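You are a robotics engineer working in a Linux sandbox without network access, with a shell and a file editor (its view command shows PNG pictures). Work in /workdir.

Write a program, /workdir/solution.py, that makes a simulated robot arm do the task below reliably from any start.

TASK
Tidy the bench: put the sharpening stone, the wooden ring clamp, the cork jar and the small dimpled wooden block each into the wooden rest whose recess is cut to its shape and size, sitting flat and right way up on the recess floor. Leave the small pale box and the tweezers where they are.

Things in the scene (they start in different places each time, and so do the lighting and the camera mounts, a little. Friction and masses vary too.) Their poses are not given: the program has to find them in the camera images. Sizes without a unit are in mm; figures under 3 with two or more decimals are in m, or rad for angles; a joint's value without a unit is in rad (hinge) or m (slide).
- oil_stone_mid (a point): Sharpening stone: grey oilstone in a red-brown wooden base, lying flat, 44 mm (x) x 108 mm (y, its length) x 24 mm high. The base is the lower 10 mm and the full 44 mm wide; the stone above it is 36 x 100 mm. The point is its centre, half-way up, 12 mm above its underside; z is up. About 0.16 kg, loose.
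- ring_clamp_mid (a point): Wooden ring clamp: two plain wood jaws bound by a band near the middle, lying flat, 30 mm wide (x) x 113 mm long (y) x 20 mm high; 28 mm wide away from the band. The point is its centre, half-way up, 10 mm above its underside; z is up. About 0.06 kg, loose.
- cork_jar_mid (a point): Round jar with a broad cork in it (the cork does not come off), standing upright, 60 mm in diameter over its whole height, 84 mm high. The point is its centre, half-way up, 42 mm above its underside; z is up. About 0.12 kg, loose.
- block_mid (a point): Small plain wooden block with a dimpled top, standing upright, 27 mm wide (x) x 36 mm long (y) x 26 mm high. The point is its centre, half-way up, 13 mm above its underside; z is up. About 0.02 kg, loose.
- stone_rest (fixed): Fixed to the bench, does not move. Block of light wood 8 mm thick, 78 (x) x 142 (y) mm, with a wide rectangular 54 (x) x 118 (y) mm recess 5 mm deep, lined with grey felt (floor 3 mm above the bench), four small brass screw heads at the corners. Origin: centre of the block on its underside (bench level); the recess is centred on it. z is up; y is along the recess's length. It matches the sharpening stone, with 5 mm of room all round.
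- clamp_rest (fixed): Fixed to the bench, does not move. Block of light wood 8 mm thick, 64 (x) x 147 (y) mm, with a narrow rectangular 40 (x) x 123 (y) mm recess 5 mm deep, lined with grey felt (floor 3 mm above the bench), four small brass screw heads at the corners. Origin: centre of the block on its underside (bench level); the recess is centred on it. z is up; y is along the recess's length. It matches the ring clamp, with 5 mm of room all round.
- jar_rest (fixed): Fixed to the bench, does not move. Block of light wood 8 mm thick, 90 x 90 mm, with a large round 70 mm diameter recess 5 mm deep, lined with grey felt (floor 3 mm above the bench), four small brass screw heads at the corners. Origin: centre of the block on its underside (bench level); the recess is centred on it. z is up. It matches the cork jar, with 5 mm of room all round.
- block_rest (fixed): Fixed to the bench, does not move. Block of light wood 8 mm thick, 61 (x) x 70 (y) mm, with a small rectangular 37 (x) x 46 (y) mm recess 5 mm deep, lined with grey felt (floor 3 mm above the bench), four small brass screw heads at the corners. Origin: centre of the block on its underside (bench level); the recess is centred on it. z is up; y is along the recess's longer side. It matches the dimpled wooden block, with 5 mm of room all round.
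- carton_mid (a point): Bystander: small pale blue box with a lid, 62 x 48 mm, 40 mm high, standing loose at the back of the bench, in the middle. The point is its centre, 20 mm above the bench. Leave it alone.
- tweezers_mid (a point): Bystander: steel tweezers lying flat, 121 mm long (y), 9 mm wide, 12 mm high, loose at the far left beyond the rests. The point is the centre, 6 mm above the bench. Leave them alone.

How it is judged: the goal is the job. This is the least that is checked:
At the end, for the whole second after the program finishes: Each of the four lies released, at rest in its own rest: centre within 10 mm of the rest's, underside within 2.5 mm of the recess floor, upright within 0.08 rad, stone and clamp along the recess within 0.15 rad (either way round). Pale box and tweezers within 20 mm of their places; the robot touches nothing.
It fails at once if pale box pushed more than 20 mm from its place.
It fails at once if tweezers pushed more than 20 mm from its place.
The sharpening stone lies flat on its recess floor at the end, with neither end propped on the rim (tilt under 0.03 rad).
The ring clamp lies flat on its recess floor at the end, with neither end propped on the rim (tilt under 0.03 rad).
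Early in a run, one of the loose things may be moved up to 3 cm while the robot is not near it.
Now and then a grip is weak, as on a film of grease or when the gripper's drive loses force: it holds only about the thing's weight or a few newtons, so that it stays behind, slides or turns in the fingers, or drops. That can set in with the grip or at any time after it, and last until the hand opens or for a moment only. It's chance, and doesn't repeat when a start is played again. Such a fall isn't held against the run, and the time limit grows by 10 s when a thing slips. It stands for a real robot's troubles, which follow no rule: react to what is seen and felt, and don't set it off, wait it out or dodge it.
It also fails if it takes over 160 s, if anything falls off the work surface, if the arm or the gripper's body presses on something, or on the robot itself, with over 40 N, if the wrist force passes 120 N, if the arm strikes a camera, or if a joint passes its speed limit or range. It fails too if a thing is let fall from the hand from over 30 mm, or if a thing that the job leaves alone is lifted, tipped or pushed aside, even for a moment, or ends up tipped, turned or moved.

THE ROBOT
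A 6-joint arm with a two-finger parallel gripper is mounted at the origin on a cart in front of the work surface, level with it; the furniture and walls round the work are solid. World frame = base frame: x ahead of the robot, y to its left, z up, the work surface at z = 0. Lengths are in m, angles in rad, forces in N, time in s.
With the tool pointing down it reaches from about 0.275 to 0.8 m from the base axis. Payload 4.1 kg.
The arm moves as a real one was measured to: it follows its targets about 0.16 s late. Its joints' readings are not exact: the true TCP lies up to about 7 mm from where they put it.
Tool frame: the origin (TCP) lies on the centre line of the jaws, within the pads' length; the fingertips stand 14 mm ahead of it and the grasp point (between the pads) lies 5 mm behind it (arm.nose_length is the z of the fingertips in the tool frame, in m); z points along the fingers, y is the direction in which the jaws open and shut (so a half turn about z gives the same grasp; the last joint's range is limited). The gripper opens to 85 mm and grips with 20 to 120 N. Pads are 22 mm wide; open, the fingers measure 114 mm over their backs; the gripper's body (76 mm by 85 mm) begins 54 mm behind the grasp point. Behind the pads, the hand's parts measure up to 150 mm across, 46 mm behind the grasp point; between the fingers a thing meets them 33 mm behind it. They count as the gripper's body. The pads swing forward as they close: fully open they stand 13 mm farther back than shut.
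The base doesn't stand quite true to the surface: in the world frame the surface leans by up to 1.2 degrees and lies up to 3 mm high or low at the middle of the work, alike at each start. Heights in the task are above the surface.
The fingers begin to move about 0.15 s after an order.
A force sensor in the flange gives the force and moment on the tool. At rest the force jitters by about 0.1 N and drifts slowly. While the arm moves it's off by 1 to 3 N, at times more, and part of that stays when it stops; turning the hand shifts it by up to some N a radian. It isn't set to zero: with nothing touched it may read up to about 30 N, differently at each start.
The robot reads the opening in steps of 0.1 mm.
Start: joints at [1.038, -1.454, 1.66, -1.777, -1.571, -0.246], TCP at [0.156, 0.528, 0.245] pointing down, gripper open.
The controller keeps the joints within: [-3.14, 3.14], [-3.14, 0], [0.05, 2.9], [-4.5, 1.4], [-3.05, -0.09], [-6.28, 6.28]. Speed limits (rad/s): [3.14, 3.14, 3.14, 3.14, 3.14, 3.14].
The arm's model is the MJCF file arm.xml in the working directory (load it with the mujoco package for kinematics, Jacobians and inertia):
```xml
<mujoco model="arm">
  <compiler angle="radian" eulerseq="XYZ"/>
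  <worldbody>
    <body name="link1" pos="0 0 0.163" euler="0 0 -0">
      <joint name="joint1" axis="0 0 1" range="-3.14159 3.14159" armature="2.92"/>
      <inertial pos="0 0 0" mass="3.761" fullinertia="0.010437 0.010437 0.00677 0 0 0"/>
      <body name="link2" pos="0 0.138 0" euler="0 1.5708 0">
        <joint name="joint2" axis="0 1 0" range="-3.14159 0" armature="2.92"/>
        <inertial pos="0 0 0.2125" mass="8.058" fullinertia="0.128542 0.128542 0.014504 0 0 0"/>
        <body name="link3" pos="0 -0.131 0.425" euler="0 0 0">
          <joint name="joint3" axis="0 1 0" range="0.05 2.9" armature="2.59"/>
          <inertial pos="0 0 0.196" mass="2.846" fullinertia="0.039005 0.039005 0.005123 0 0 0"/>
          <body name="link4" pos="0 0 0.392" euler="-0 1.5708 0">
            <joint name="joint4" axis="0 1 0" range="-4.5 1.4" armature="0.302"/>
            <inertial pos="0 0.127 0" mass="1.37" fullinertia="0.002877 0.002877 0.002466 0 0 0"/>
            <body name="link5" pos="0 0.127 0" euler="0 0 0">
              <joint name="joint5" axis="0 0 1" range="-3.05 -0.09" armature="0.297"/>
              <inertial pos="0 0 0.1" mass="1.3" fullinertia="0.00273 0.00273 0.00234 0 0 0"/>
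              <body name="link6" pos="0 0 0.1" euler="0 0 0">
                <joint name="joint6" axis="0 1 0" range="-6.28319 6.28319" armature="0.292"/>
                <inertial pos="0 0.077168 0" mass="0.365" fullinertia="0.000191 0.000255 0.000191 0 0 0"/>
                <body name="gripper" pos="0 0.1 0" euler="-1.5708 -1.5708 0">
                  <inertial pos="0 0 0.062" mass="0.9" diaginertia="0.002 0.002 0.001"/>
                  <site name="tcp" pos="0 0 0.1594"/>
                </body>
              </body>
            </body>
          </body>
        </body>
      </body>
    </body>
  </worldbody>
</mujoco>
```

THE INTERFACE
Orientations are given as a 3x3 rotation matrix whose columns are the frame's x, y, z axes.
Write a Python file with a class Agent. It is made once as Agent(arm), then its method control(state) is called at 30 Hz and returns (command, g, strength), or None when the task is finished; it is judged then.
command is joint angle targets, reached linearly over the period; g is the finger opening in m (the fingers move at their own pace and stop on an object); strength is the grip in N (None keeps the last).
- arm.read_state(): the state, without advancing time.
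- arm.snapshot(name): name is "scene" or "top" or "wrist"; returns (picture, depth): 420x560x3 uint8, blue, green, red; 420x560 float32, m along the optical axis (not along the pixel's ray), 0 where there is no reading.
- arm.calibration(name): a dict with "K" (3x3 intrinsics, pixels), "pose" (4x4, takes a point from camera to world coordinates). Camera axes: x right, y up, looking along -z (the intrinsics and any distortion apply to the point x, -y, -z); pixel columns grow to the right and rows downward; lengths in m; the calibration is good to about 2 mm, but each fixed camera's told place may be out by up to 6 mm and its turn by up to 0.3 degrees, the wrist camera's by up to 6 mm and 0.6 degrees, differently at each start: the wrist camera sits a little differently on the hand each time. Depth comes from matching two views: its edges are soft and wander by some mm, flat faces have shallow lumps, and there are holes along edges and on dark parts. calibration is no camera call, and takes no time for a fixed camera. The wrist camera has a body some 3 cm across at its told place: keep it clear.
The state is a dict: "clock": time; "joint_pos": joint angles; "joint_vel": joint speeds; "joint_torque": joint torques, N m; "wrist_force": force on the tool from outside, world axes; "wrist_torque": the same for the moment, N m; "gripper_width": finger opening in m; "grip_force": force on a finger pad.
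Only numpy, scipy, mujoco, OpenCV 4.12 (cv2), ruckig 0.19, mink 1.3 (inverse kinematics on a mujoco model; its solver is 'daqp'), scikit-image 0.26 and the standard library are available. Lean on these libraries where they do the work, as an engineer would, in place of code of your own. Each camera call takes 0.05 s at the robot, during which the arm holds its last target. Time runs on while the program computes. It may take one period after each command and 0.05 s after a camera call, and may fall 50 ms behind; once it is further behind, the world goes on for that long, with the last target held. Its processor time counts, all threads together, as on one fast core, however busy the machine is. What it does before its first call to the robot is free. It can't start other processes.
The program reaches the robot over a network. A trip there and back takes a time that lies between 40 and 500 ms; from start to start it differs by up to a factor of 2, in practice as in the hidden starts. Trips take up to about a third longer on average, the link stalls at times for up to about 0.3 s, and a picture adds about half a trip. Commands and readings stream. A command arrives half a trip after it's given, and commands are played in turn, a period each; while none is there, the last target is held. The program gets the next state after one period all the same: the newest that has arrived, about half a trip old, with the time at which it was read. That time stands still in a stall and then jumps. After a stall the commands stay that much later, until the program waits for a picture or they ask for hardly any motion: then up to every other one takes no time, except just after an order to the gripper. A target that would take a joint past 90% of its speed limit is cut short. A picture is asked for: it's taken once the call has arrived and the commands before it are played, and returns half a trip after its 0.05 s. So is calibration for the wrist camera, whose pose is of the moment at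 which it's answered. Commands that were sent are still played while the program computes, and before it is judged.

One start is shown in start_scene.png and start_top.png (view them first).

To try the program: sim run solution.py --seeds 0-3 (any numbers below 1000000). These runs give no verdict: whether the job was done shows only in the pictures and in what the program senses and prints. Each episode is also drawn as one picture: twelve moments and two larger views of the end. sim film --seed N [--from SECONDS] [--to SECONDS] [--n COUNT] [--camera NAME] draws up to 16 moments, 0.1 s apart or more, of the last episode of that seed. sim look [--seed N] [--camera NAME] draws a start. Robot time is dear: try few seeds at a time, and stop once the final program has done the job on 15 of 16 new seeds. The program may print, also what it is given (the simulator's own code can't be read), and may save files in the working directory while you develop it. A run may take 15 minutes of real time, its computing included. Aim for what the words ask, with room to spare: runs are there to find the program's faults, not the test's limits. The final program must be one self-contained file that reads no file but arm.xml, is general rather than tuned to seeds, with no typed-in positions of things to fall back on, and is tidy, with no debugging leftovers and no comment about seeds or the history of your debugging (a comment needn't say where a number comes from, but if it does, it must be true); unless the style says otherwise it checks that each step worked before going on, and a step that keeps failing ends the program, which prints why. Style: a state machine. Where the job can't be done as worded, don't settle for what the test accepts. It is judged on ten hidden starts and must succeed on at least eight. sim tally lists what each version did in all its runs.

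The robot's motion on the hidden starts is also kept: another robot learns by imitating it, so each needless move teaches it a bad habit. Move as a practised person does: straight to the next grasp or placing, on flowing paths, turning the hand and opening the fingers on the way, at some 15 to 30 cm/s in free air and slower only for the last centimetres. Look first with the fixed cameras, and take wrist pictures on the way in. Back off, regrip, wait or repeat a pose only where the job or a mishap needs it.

View /workdir/start_scene.png

View /workdir/start_top.png

```bash
cd /workdir; ls -la; sim --help; sim run --help; sim look --help; sim film --help; nproc; python --version
```

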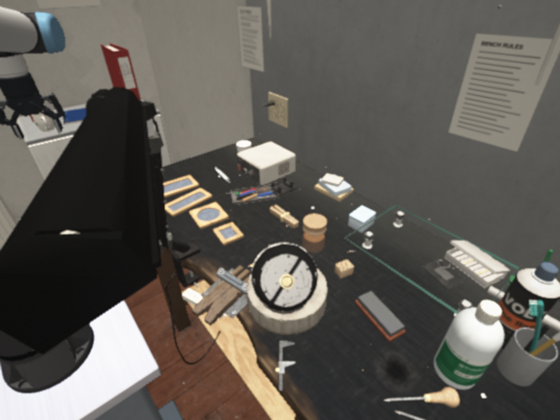

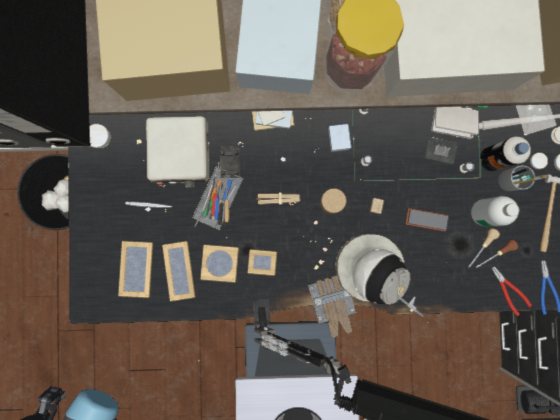

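```text
total 580
drwxr-xr-x  3 agent agent   4096 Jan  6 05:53 .
drwxr-xr-x 23 root  root    4096 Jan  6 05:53 ..
-rw-r--r--  1 agent agent   1908 Jan  1  1970 arm.xml
drwxr-xr-x  2 agent agent   4096 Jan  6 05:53 pics
-rw-r--r--  1 agent agent 282363 Jan  1  1970 start_scene.png
-rw-r--r--  1 agent agent 291856 Jan  1  1970 start_top.png
usage: sim [-h] {run,look,film,tally} ...

positional arguments:
  {run,look,film,tally}

options:
  -h, --help            show this help message and exit
usage: sim run [-h] [--seeds SEEDS] [--film] program

positional arguments:
  program

options:
  -h, --help     show this help message and exit
  --seeds SEEDS
  --film
usage: sim look [-h] [--seed SEED] [--camera CAMERA]

options:
  -h, --help       show this help message and exit
  --seed SEED
  --camera CAMERA
usage: sim film [-h] [--seed SEED] [--from START] [--to STOP] [--n N]
                [--camera CAMERA]

options:
  -h, --help       show this help message and exit
  --seed SEED
  --from START
  --to STOP
  --n N
  --camera CAMERA
4
Python 3.13.15
```

```bash
cd /workdir; mkdir -p dev data; cat > dev/cap.py <<'E'
import numpy as np, pickle, time
class Agent:
    def __init__(s, arm):
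        s.arm=arm; s.n=0
        print([a for a in dir(arm) if not a.startswith('_')], arm.nose_length)
    def control(s, st):
        d={'st':st}
        print(st)
        for c in ['top','scene','wrist']:
            t=s.arm.read_state()['clock']
            d[c]=(s.arm.snapshot(c), s.arm.calibration(c))
            print(c,t,s.arm.read_state()['clock'],d[c][1])
        d['top2']=(s.arm.snapshot('top'),s.arm.calibration('top'))
        pickle.dump(d,open('data/cap_%d.pkl'%int(time.time()*1000),'wb'))
        return None
E
sim run dev/cap.py --seeds 0-5; ls data pics
```

```text
seed 0: ran (3.04 s)
  peaks (forces smoothed over 0.04 s; joint_speed as a share of its limit): {'wrist_N': 0.02, 'joint_speed': 0.0}
  printed:
    ['IKError', 'calibration', 'nose_length', 'read_state', 'snapshot'] 0.014
    {'clock': 0.0, 'joint_pos': array([ 1.037904, -1.4535  ,  1.660008, -1.777296, -1.5708  , -0.246108]), 'joint_vel': array([ 0.00122737, -0.00033491, -0.00199025, -0.00089303, -0.00160981,
           -0.00017226]), 'joint_torque': array([ 1.15088228e-01, -2.82676465e+01, -2.26166483e+01, -2.54014395e+00,
           -5.45636101e-03,  1.46976512e-02]), 'wrist_force': array([  6.03341375,  11.0508024 , -18.47530072]), 'wrist_torque': array([ 0.28358378, -0.36040086, -0.12182359]), 'grip_force': 0.0, 'gripper_width': 0.085384}
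    top 0.0 0.2583 {'K': array([[557.3801335 ,   0.        , 285.67478589],
           [  0.        , 557.3801335 , 203.55219919],
           [  0.        ,   0.        ,   1.        ]]), 'pose': array([[ 0.00269298,  0.99795146, -0.063919  ,  0.52187549],
           [-0.99997909,  0.00231164, -0.00603916,  0.0300307 ],
           [-0.00587903,  0.06393393,  0.99793682,  1.47850299],
           [ 0.        ,  0.        ,  0.        ,  1.        ]])}
    scene 0.2583 0.6417 {'K': array([[321.55796522,   0.        , 277.86391117],
           [  0.        , 321.55796522, 205.20437618],
           [  0.        ,   0.        ,   1.        ]]), 'pose': array([[ 0.77761219,  0.37552955, -0.50427853,  0.12849107],
           [-0.62803301,  0.42578148, -0.65137137, -0.5839608 ],
           [-0.02989674,  0.82321788,  0.56693783,  0.57077515],
           [ 0.        ,  0.        ,  0.        ,  1.        ]])}
    wrist 0.6417 1.2667 {'K': array([[383.43260115,   0.        , 270.64507791],
           [  0.        , 383.43260115, 212.08227061],
           [  0.        ,   0.        ,   1.        ]]), 'pose': array([[ 9.59107173e-01,  2.72710592e-01,  7.57783913e-02,
             1.78901306e-01],
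           [-2.83042546e-01,  9.23534147e-01,  2.58788709e-01,
             5.91759013e-01],
           [ 5.90490130e-04, -2.69654616e-01,  9.62956925e-01,
             3.73340407e-01],
           [ 0.00000000e+00,  0.00000000e+00,  0.00000000e+00,
             1.00000000e+00]])}
seed 1: ran (2.83 s)
  peaks (forces smoothed over 0.04 s; joint_speed as a share of its limit): {'wrist_N': 0.01, 'joint_speed': 0.0}
  printed:
    ['IKError', 'calibration', 'nose_length', 'read_state', 'snapshot'] 0.014
    {'clock': 0.0, 'joint_pos': array([ 1.037904, -1.4535  ,  1.659996, -1.777296, -1.5708  , -0.246096]), 'joint_vel': array([-0.00010452,  0.00060398, -0.00170618, -0.0001716 ,  0.00209641,
            0.00150828]), 'joint_torque': array([  0.12305157, -28.31580072, -22.59847323,  -2.53469042,
             0.03512303,   0.03420565]), 'wrist_force': array([  1.49496189, -10.92392858,  -4.77459841]), 'wrist_torque': array([-0.11283732,  0.04180912, -0.11390529]), 'grip_force': 0.0, 'gripper_width': 0.085384}
    top 0.0 0.2333 {'K': array([[557.3801335 ,   0.        , 285.67478589],
           [  0.        , 557.3801335 , 203.55219919],
           [  0.        ,   0.        ,   1.        ]]), 'pose': array([[-0.01931207,  0.99896311, -0.0412279 ,  0.52166366],
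           [-0.99981078, -0.0193918 , -0.00153486,  0.01937305],
           [-0.00233275,  0.04119046,  0.99914859,  1.47394092],
           [ 0.        ,  0.        ,  0.        ,  1.        ]])}
    scene 0.2333 0.5583 {'K': array([[321.55796522,   0.        , 277.86391117],
           [  0.        , 321.55796522, 205.20437618],
           [  0.        ,   0.        ,   1.        ]]), 'pose': array([[ 0.77879426,  0.35687969, -0.5158647 ,  0.14465489],
           [-0.6272567 ,  0.43606218, -0.64528971, -0.56559604],
           [-0.0053417 ,  0.82612751,  0.5634579 ,  0.57362082],
           [ 0.        ,  0.        ,  0.        ,  1.        ]])}
    wrist 0.5583 1.1 {'K': array([[383.43260115,   0.        , 270.64507791],
           [  0.        , 383.43260115, 212.08227061],
           [  0.        ,   0.        ,   1.        ]]), 'pose': array([[ 9.59107186e-01,  2.72710531e-01,  7.57784421e-02,
             1.78897990e-01],
           [-2.83042501e-01,  9.23534159e-01,  2.58788715e-01,
             5.91760323e-01],
           [ 5.90428184e-04, -2.69654636e-01,  9.62956919e-01,
             3.73339425e-01],
           [ 0.00000000e+00,  0.00000000e+00,  0.00000000e+00,
             1.00000000e+00]])}
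seed 2: ran (2.91 s)
  peaks (forces smoothed over 0.04 s; joint_speed as a share of its limit): {'wrist_N': 0.01, 'joint_speed': 0.0}
  printed:
    ['IKError', 'calibration', 'nose_length', 'read_state', 'snapshot'] 0.014
    {'clock': 0.0, 'joint_pos': array([ 1.037904, -1.4535  ,  1.659996, -1.777296, -1.5708  , -0.246096]), 'joint_vel': array([-0.0003447 , -0.00059853,  0.0011633 ,  0.00060347,  0.00116317,
           -0.00158847]), 'joint_torque': array([ 1.15220149e-01, -2.83481705e+01, -2.26180834e+01, -2.54087602e+00,
           -2.12424830e-03, -2.64434773e-02]), 'wrist_force': array([ -0.45597899,  -3.84297135, -15.95849411]), 'wrist_torque': array([ 0.11930809,  0.22611103, -0.05630975]), 'grip_force': 0.0, 'gripper_width': 0.085384}
    top 0.0 0.2417 {'K': array([[557.3801335 ,   0.        , 285.67478589],
           [  0.        , 557.3801335 , 203.55219919],
           [  0.        ,   0.        ,   1.        ]]), 'pose': array([[-0.02939813,  0.99765116, -0.06187011,  0.50785945],
           [-0.99949656, -0.03007854, -0.01009481,  0.01163856],
           [-0.01193206,  0.0615422 ,  0.99803316,  1.50271796],
           [ 0.        ,  0.        ,  0.        ,  1.        ]])}
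    scene 0.2417 0.5833 {'K': array([[321.55796522,   0.        , 277.86391117],
           [  0.        , 321.55796522, 205.20437618],
           [  0.        ,   0.        ,   1.        ]]), 'pose': array([[ 7.83497146e-01,  3.55542258e-01, -5.09629203e-01,
             1.23803442e-01],
           [-6.21394928e-01,  4.49283320e-01, -6.41882265e-01,
            -5.84323291e-01],
           [ 7.51630132e-04,  8.19593925e-01,  5.72944355e-01,
             5.79352549e-01],
           [ 0.00000000e+00,  0.00000000e+00,  0.00000000e+00,
             1.00000000e+00]])}
    wrist 0.5833 1.1583 {'K': array([[383.43260115,   0.        , 270.64507791],
           [  0.        , 383.43260115, 212.08227061],
           [  0.        ,   0.        ,   1.        ]]), 'pose': array([[ 9.59107164e-01,  2.72710620e-01,  7.57784000e-02,
             1.78893344e-01],
           [-2.83042575e-01,  9.23534142e-01,  2.58788696e-01,
             5.91761247e-01],
           [ 5.90485975e-04, -2.69654606e-01,  9.62956928e-01,
             3.73338035e-01],
           [ 0.00000000e+00,  0.00000000e+00,  0.00000000e+00,
             1.00000000e+00]])}
seed 3: ran (2.56 s)
  peaks (forces smoothed over 0.04 s; joint_speed as a share of its limit): {'wrist_N': 0.01, 'joint_speed': 0.0}
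  printed:
    ['IKError', 'calibration', 'nose_length', 'read_state', 'snapshot'] 0.014
    {'clock': 0.0, 'joint_pos': array([ 1.037904, -1.4535  ,  1.659996, -1.777296, -1.5708  , -0.246096]), 'joint_vel': array([-0.00066188,  0.00122677,  0.0001493 ,  0.00098687, -0.00038435,
           -0.00113617]), 'joint_torque': array([ 8.44849071e-02, -2.84025551e+01, -2.26263564e+01, -2.49967734e+00,
            1.52045545e-02, -5.25741791e-03]), 'wrist_force': array([5.33426983, 0.24616702, 1.02086597]), 'wrist_torque': array([ 0.00215718, -0.07078162, -0.03165419]), 'grip_force': 0.0, 'gripper_width': 0.085384}
    top 0.0 0.2 {'K': array([[557.3801335 ,   0.        , 285.67478589],
           [  0.        , 557.3801335 , 203.55219919],
           [  0.        ,   0.        ,   1.        ]]), 'pose': array([[-0.01249939,  0.99874831, -0.04843122,  0.52312314],
           [-0.99987259, -0.01296503, -0.00931226,  0.01124933],
           [-0.00992852,  0.04830865,  0.99878311,  1.4976722 ],
           [ 0.        ,  0.        ,  0.        ,  1.        ]])}
    scene 0.2 0.4833 {'K': array([[321.55796522,   0.        , 277.86391117],
           [  0.        , 321.55796522, 205.20437618],
           [  0.        ,   0.        ,   1.        ]]), 'pose': array([[ 0.80429411,  0.3214016 , -0.49981196,  0.13334502],
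           [-0.59388108,  0.46363973, -0.6575283 , -0.57267861],
           [ 0.02040203,  0.82567501,  0.56377703,  0.5837267 ],
           [ 0.        ,  0.        ,  0.        ,  1.        ]])}
    wrist 0.4833 0.9 {'K': array([[383.43260115,   0.        , 270.64507791],
           [  0.        , 383.43260115, 212.08227061],
           [  0.        ,   0.        ,   1.        ]]), 'pose': array([[ 9.59107211e-01,  2.72710423e-01,  7.57785080e-02,
             1.78899103e-01],
           [-2.83042415e-01,  9.23534132e-01,  2.58788908e-01,
             5.91760573e-01],
           [ 5.90393866e-04, -2.69654839e-01,  9.62956863e-01,
             3.73339718e-01],
           [ 0.00000000e+00,  0.00000000e+00,  0.00000000e+00,
             1.00000000e+00]])}
seed 4: ran (2.7 s)
  peaks (forces smoothed over 0.04 s; joint_speed as a share of its limit): {'wrist_N': 0.01, 'joint_speed': 0.0}
  printed:
    ['IKError', 'calibration', 'nose_length', 'read_state', 'snapshot'] 0.014
    {'clock': 0.0, 'joint_pos': array([ 1.037904, -1.4535  ,  1.659996, -1.777296, -1.5708  , -0.246096]), 'joint_vel': array([ 5.37488966e-05,  7.20537559e-04, -6.09312714e-04, -9.51150984e-04,
           -8.92816241e-04,  2.85890672e-04]), 'joint_torque': array([ 1.08815935e-01, -2.83766630e+01, -2.26265209e+01, -2.52631339e+00,
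           -3.49653542e-02, -2.00864488e-02]), 'wrist_force': array([-13.57929259,  -1.3791901 ,  -3.96759796]), 'wrist_torque': array([ 0.00250054,  0.42605015, -0.13935718]), 'grip_force': 0.0, 'gripper_width': 0.085384}
    top 0.0 0.225 {'K': array([[557.3801335 ,   0.        , 285.67478589],
           [  0.        , 557.3801335 , 203.55219919],
           [  0.        ,   0.        ,   1.        ]]), 'pose': array([[-3.24193331e-02,  9.97230557e-01, -6.69343251e-02,
             5.23557179e-01],
           [-9.99470778e-01, -3.25256080e-02, -4.98311097e-04,
             1.85962362e-02],
           [-2.67401068e-03,  6.68827471e-02,  9.97757259e-01,
             1.47046667e+00],
           [ 0.00000000e+00,  0.00000000e+00,  0.00000000e+00,
             1.00000000e+00]])}
    scene 0.225 0.5167 {'K': array([[321.55796522,   0.        , 277.86391117],
           [  0.        , 321.55796522, 205.20437618],
           [  0.        ,   0.        ,   1.        ]]), 'pose': array([[ 0.777574  ,  0.37280487, -0.50635481,  0.13927905],
           [-0.62879057,  0.46235069, -0.62518338, -0.56129837],
           [ 0.00104208,  0.80451748,  0.59392806,  0.59504111],
           [ 0.        ,  0.        ,  0.        ,  1.        ]])}
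    wrist 0.5167 1.0083 {'K': array([[383.43260115,   0.        , 270.64507791],
           [  0.        , 383.43260115, 212.08227061],
           [  0.        ,   0.        ,   1.        ]]), 'pose': array([[ 9.59107210e-01,  2.72710442e-01,  7.57784522e-02,
             1.78898130e-01],
           [-2.83042418e-01,  9.23534155e-01,  2.58788822e-01,
             5.91760094e-01],
           [ 5.90425287e-04, -2.69654742e-01,  9.62956890e-01,
             3.73339471e-01],
           [ 0.00000000e+00,  0.00000000e+00,  0.00000000e+00,
             1.00000000e+00]])}
seed 5: ran (3.38 s)
  peaks (forces smoothed over 0.04 s; joint_speed as a share of its limit): {'wrist_N': 0.02, 'joint_speed': 0.0}
  printed:
    ['IKError', 'calibration', 'nose_length', 'read_state', 'snapshot'] 0.014
    {'clock': 0.0, 'joint_pos': array([ 1.037904, -1.4535  ,  1.659996, -1.777308, -1.5708  , -0.246108]), 'joint_vel': array([ 0.0007876 ,  0.00229713, -0.00100047, -0.00181048,  0.00058974,
           -0.00020254]), 'joint_torque': array([ 1.12448287e-01, -2.84439671e+01, -2.26633024e+01, -2.50938783e+00,
           -4.48213986e-02,  1.71052172e-02]), 'wrist_force': array([  2.30189519, -12.91539949,  -2.60739482]), 'wrist_torque': array([-0.76908336, -0.24592956,  0.52726306]), 'grip_force': 0.0, 'gripper_width': 0.085384}
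    top 0.0 0.3 {'K': array([[557.3801335 ,   0.        , 285.67478589],
           [  0.        , 557.3801335 , 203.55219919],
           [  0.        ,   0.        ,   1.        ]]), 'pose': array([[-0.02029688,  0.99712276, -0.07303583,  0.49686255],
           [-0.99978063, -0.0206201 , -0.00367423,  0.01793347],
           [-0.00516966,  0.07294523,  0.99732255,  1.50179159],
           [ 0.        ,  0.        ,  0.        ,  1.        ]])}
    scene 0.3 0.75 {'K': array([[321.55796522,   0.        , 277.86391117],
           [  0.        , 321.55796522, 205.20437618],
           [  0.        ,   0.        ,   1.        ]]), 'pose': array([[ 0.7657167 ,  0.36089511, -0.53238393,  0.13349515],
           [-0.64301519,  0.41092107, -0.64627807, -0.55594771],
           [-0.01447082,  0.83719687,  0.54671017,  0.57347918],
           [ 0.        ,  0.        ,  0.        ,  1.        ]])}
    wrist 0.75 1.4833 {'K': array([[383.43260115,   0.        , 270.64507791],
           [  0.        , 383.43260115, 212.08227061],
           [  0.        ,   0.        ,   1.        ]]), 'pose': array([[ 9.59107188e-01,  2.72710523e-01,  7.57784518e-02,
             1.78895323e-01],
           [-2.83042495e-01,  9.23534122e-01,  2.58788853e-01,
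             5.91760678e-01],
           [ 5.90457374e-04, -2.69654771e-01,  9.62956882e-01,
             3.73338574e-01],
           [ 0.00000000e+00,  0.00000000e+00,  0.00000000e+00,
             1.00000000e+00]])}
6 run
data:
cap_1799214848337.pkl
cap_1799214848579.pkl
cap_1799214848842.pkl
cap_1799214849038.pkl
cap_1799214866442.pkl
cap_1799214867418.pkl

pics:
```

```bash
cd /workdir; cat > dev/v.py <<'E'
import pickle,glob,cv2,numpy as np
fs=sorted(glob.glob('data/cap_*.pkl'))
D=[pickle.load(open(f,'rb')) for f in fs]
ims=[cv2.resize(d['top'][0][0][90:350,60:520],None,fx=2,fy=2,interpolation=cv2.INTER_CUBIC) for d in D]
cv2.imwrite('data/tops.png',np.vstack([np.hstack(ims[i:i+2]) for i in (0,2,4)]))
d=D[0]
def cloud(c):
    (im,z),cal=c;K=cal['K'];T=cal['pose']
    v,u=np.mgrid[:420,:560]
    P=np.stack([(u-K[0,2])/K[0,0]*z,-(v-K[1,2])/K[1,1]*z,-z],-1)@T[:3,:3].T+T[:3,3]
    return P
out=[]
for c in ['top','scene','wrist']:
    P=cloud(d[c]); h=cv2.applyColorMap(np.clip((P[...,2]+.02)/.14*255,0,255).astype('u1'),cv2.COLORMAP_TURBO); h[d[c][0][1]==0]=0
    out.append(np.hstack([d[c][0][0],h]))
cv2.imwrite('data/a.png',cv2.resize(np.vstack(out),None,fx=1.5,fy=1.5))
E
python dev/v.py; sim look --seed 0; sim look --seed 0 --camera xx
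```

View /workdir/data/tops.png

View /workdir/data/a.png

```text
picture: /workdir/pics/look_1.png
refused: cameras: scene, top, wrist
```

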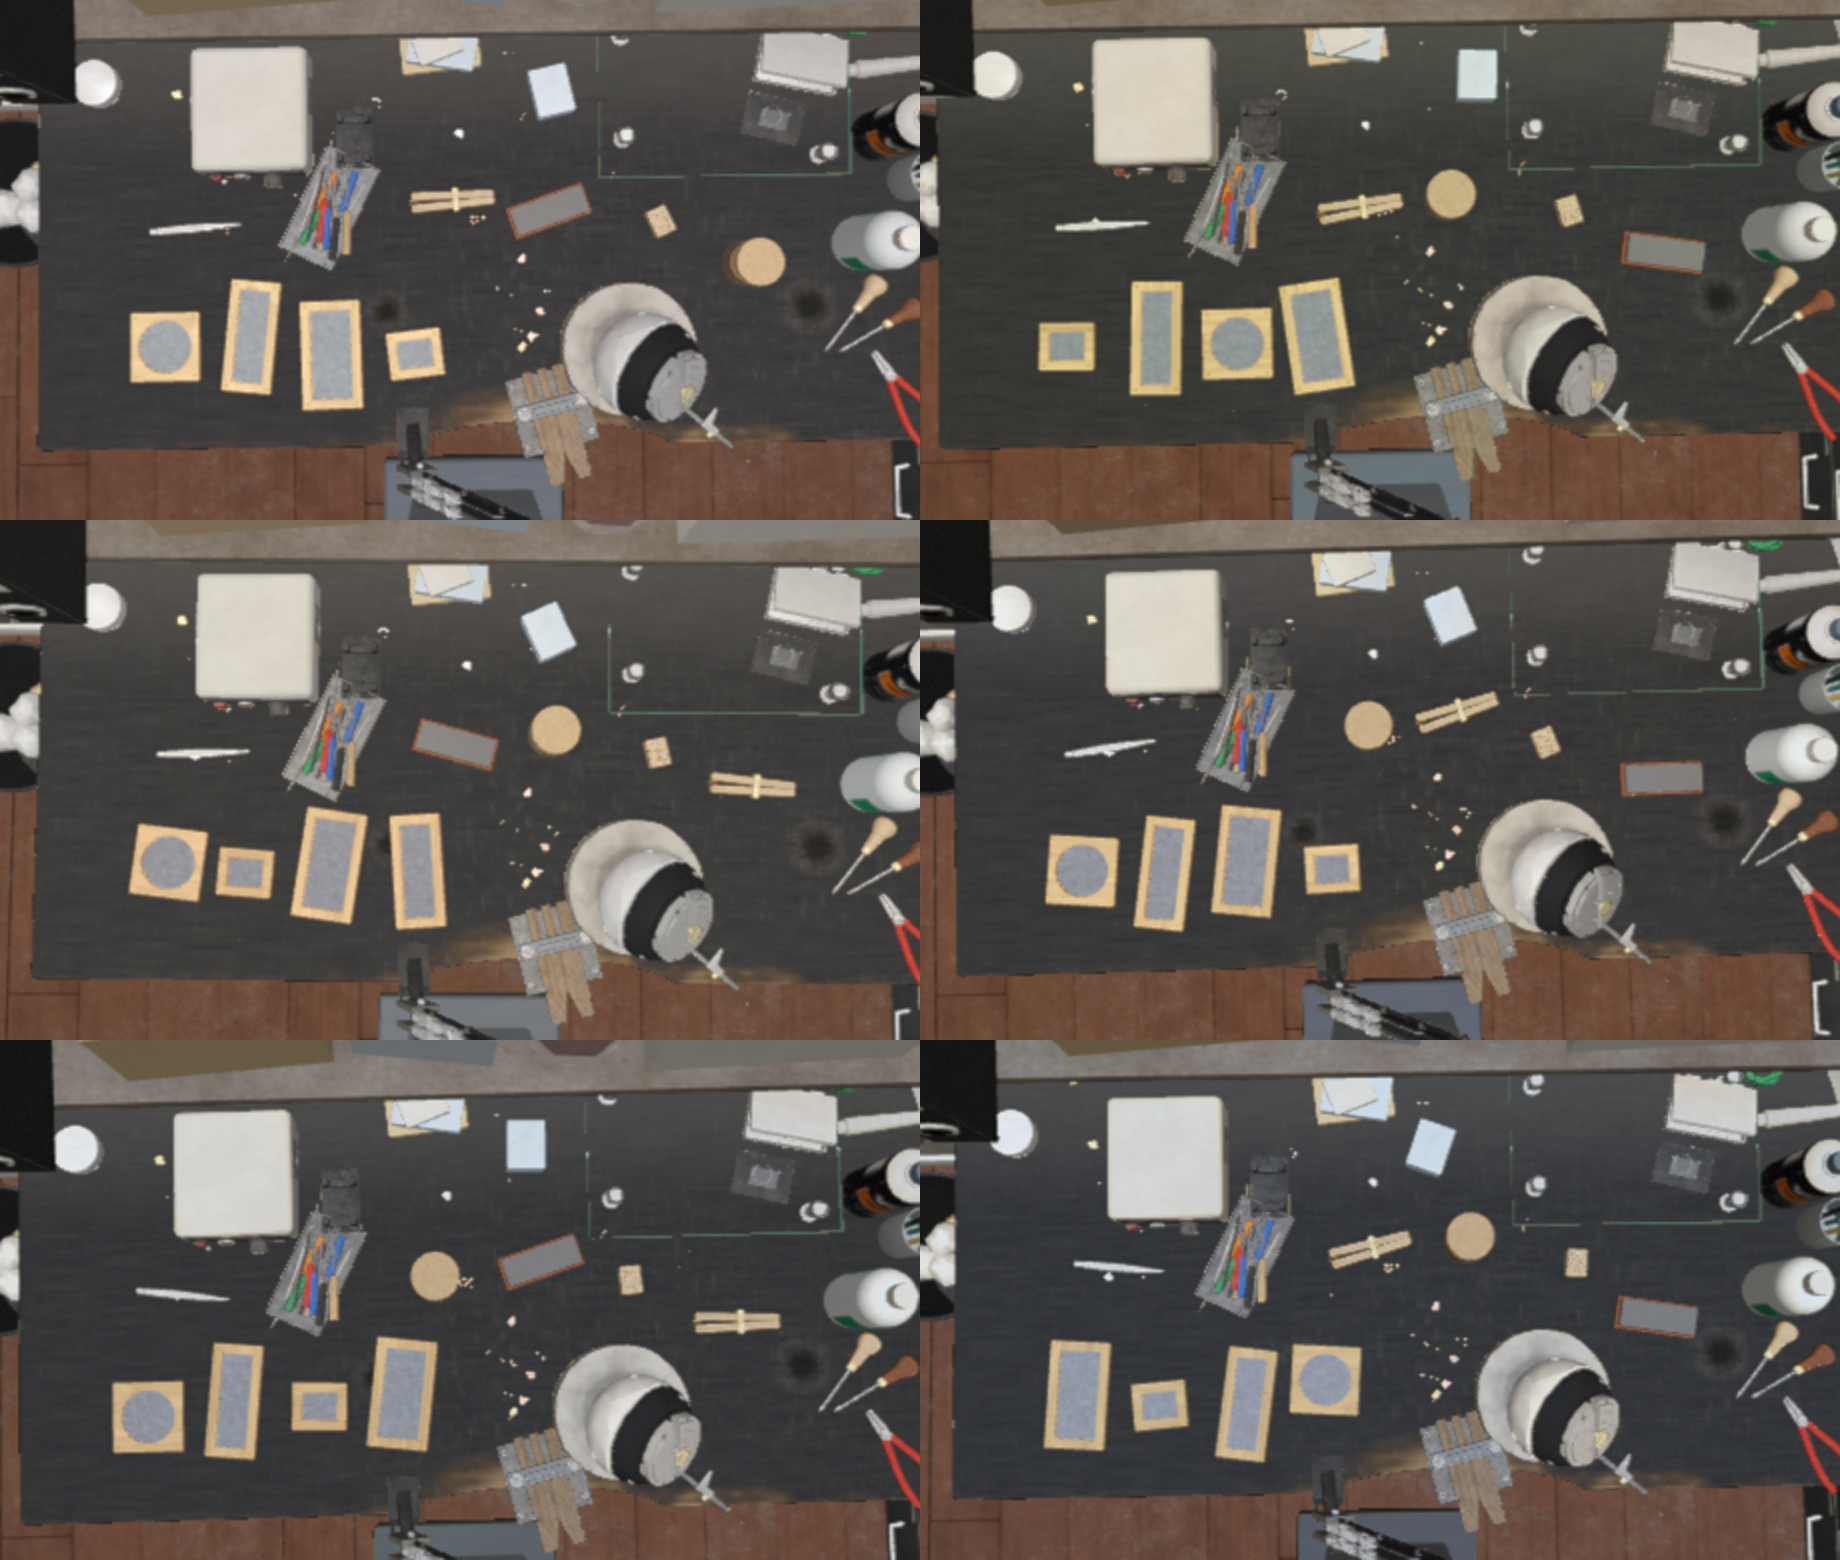

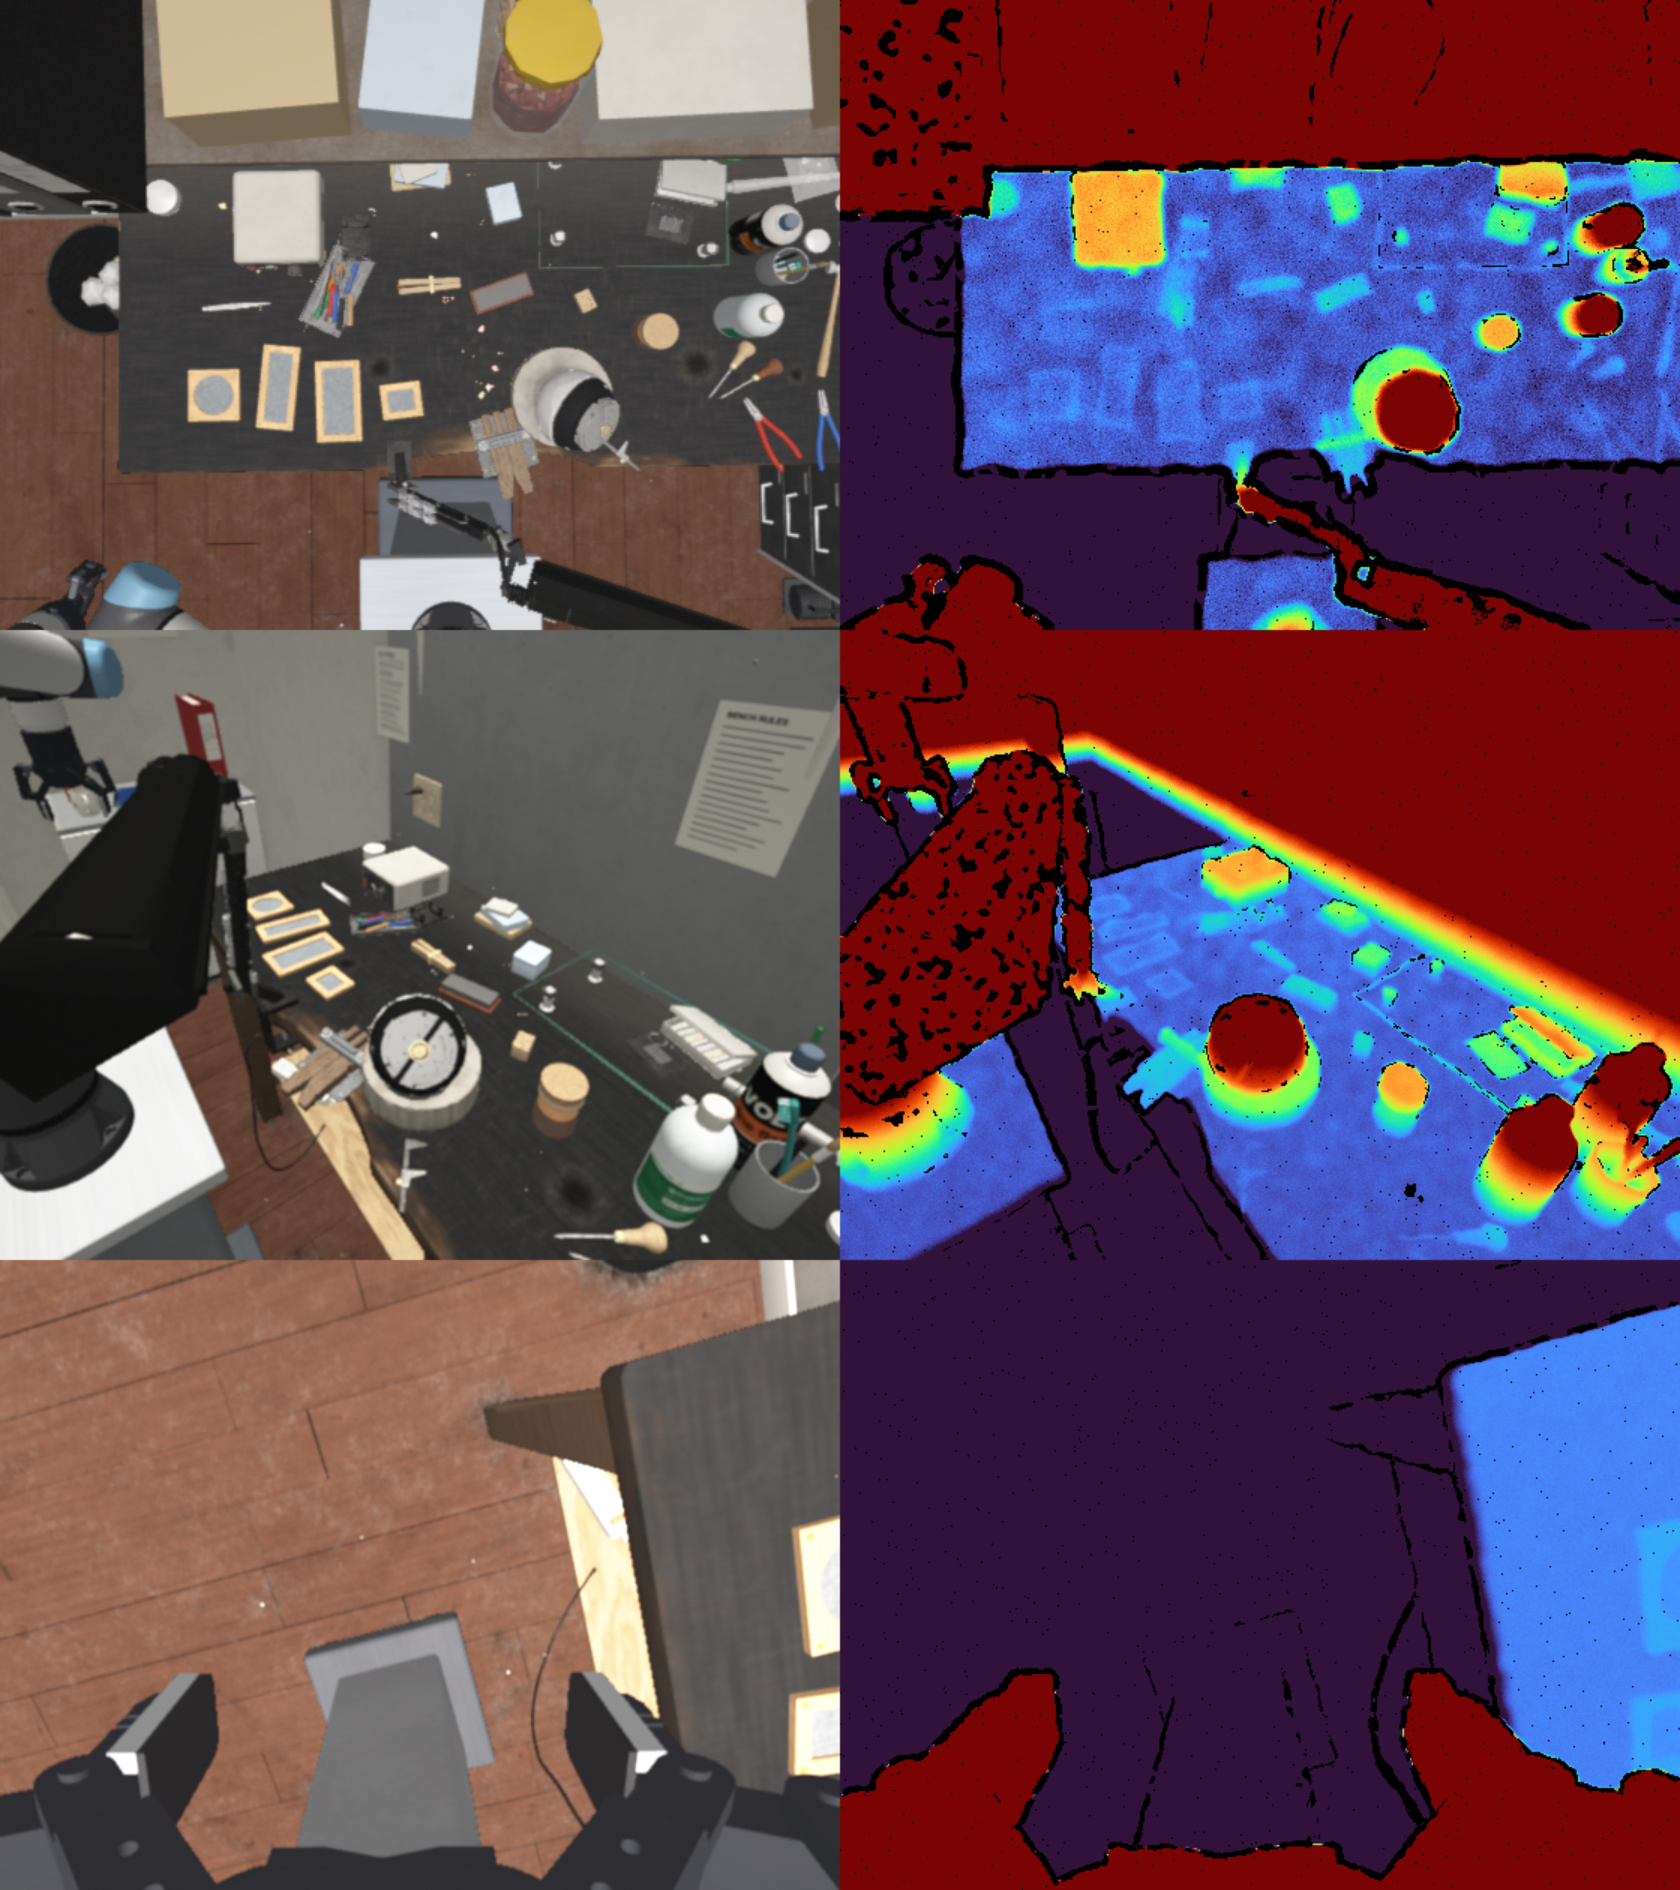

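```bash
cd /workdir; cat > dev/v2.py <<'E'
import pickle,glob,cv2,numpy as np,mujoco
fs=sorted(glob.glob('data/cap_*.pkl'))
D=[pickle.load(open(f,'rb')) for f in fs]
def cloud(c):
    (im,z),cal=c;K=cal['K'];T=cal['pose']
    v,u=np.mgrid[:420,:560]
    P=np.stack([(u-K[0,2])/K[0,0]*z,-(v-K[1,2])/K[1,1]*z,-z],-1)@T[:3,:3].T+T[:3,3]
    ok=(z>0)&(cv2.dilate(z,np.ones((3,3)))-cv2.erode(z,np.ones((3,3)))<.05)
    return P[ok],im[ok]
PP=[cloud(d[c]) for d in D[:3] for c in ['top','scene']]
P=np.vstack([p[0] for p in PP]);C=np.vstack([p[1] for p in PP])
m=(P[:,2]>-.03)&(P[:,0]<1)&(P[:,0]>-.2)&(abs(P[:,1])<.8);P=P[m];C=C[m]
S=1000
im=np.full((1200,1600,3),255,'u1');o=np.argsort(P[:,2])
col=cv2.applyColorMap(np.clip(P[:,2]/.7*255,0,255).astype('u1')[:,None],cv2.COLORMAP_TURBO)[:,0]
for dx in (0,1):
  for dy in (0,1): im[np.clip(((1-P[o,0])*S).astype(int)+dx,0,1199),np.clip(((.8-P[o,1])*S).astype(int)+dy,0,1599)]=col[o]
for x in np.arange(-.2,1,.1): cv2.line(im,(0,int((1-x)*S)),(1600,int((1-x)*S)),(128,)*3);cv2.putText(im,'%.1f'%x,(0,int((1-x)*S)),0,.6,(0,0,255))
for y in np.arange(-.8,.8,.1): cv2.line(im,(int((.8-y)*S),0),(int((.8-y)*S),1200),(128,)*3);cv2.putText(im,'%.1f'%y,(int((.8-y)*S),20),0,.6,(0,0,255))
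im2=np.full((800,1600,3),255,'u1');m=(P[:,0]<.45)&(P[:,2]<.79)
im2[np.clip(((.77-P[m,2])*S).astype(int),0,799),((.8-P[m,1])*S).astype(int)]=cv2.applyColorMap(np.clip(P[m,0]/.45*255,0,255).astype('u1')[:,None],cv2.COLORMAP_TURBO)[:,0]
for z in np.arange(0,.8,.1): cv2.line(im2,(0,int((.77-z)*S)),(1600,int((.77-z)*S)),(128,)*3);cv2.putText(im2,'%.1f'%z,(0,int((.77-z)*S)),0,.6,(0,0,255))
cv2.imwrite('data/a.png',np.vstack([im,im2]))
m=(P[:,0]>.6)&(P[:,0]<.8)&(abs(P[:,1])<.3)&(P[:,2]>.2);print(np.percentile(P[m],[0.1,1,10,50,90],axis=0))
M=mujoco.MjModel.from_xml_path('arm.xml');d=mujoco.MjData(M);d.qpos[:]=D[0]['st']['joint_pos'];mujoco.mj_kinematics(M,d)
T=np.eye(4);T[:3,:3]=d.site_xmat[0].reshape(3,3);T[:3,3]=d.site_xpos[0];print(T.round(4))
for k in D: print((np.linalg.inv(T)@k['wrist'][1]['pose']).round(4))
print(d.xpos)
E
python dev/v2.py
```

View /workdir/data/a.png

View /workdir/pics/look_1.png

```text
[[ 0.71641278 -0.29936305  0.61404703]
 [ 0.71962314 -0.29406983  0.62164147]
 [ 0.73062074 -0.24034321  0.62775218]
 [ 0.75056917 -0.02518273  0.71898499]
 [ 0.78890167  0.21664987  0.78523537]]
[[ 0.2829  0.9592  0.      0.1556]
 [ 0.9592 -0.2829 -0.      0.5275]
 [-0.      0.     -1.      0.2453]
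 [ 0.      0.      0.      1.    ]]
[[-2.000e-04  9.630e-01  2.697e-01  6.820e-02]
 [ 1.000e+00  3.000e-04 -5.000e-04  4.200e-03]
 [-6.000e-04  2.697e-01 -9.630e-01 -1.280e-01]
 [ 0.000e+00  0.000e+00  0.000e+00  1.000e+00]]
[[-2.000e-04  9.630e-01  2.697e-01  6.820e-02]
 [ 1.000e+00  3.000e-04 -5.000e-04  4.200e-03]
 [-6.000e-04  2.697e-01 -9.630e-01 -1.280e-01]
 [ 0.000e+00  0.000e+00  0.000e+00  1.000e+00]]
[[-2.000e-04  9.630e-01  2.697e-01  6.820e-02]
 [ 1.000e+00  3.000e-04 -5.000e-04  4.200e-03]
 [-6.000e-04  2.697e-01 -9.630e-01 -1.280e-01]
 [ 0.000e+00  0.000e+00  0.000e+00  1.000e+00]]
[[-2.000e-04  9.630e-01  2.697e-01  6.820e-02]
 [ 1.000e+00  3.000e-04 -5.000e-04  4.200e-03]
 [-6.000e-04  2.697e-01 -9.630e-01 -1.280e-01]
 [ 0.000e+00  0.000e+00  0.000e+00  1.000e+00]]
[[-2.000e-04  9.630e-01  2.697e-01  6.820e-02]
 [ 1.000e+00  3.000e-04 -5.000e-04  4.200e-03]
 [-6.000e-04  2.697e-01 -9.630e-01 -1.280e-01]
 [ 0.000e+00  0.000e+00  0.000e+00  1.000e+00]]
[[-2.000e-04  9.630e-01  2.697e-01  6.820e-02]
 [ 1.000e+00  3.000e-04 -5.000e-04  4.200e-03]
 [-6.000e-04  2.697e-01 -9.630e-01 -1.280e-01]
 [ 0.000e+00  0.000e+00  0.000e+00  1.000e+00]]
[[ 0.          0.          0.        ]
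 [ 0.          0.          0.163     ]
 [-0.1188651   0.07010769  0.163     ]
 [ 0.01923898  0.0463978   0.5850795 ]
 [ 0.21415451  0.37687017  0.5047057 ]
 [ 0.10476417  0.44138957  0.5047057 ]
 [ 0.15556684  0.5275237   0.50470534]
 [ 0.15556697  0.52752319  0.40470534]]
```

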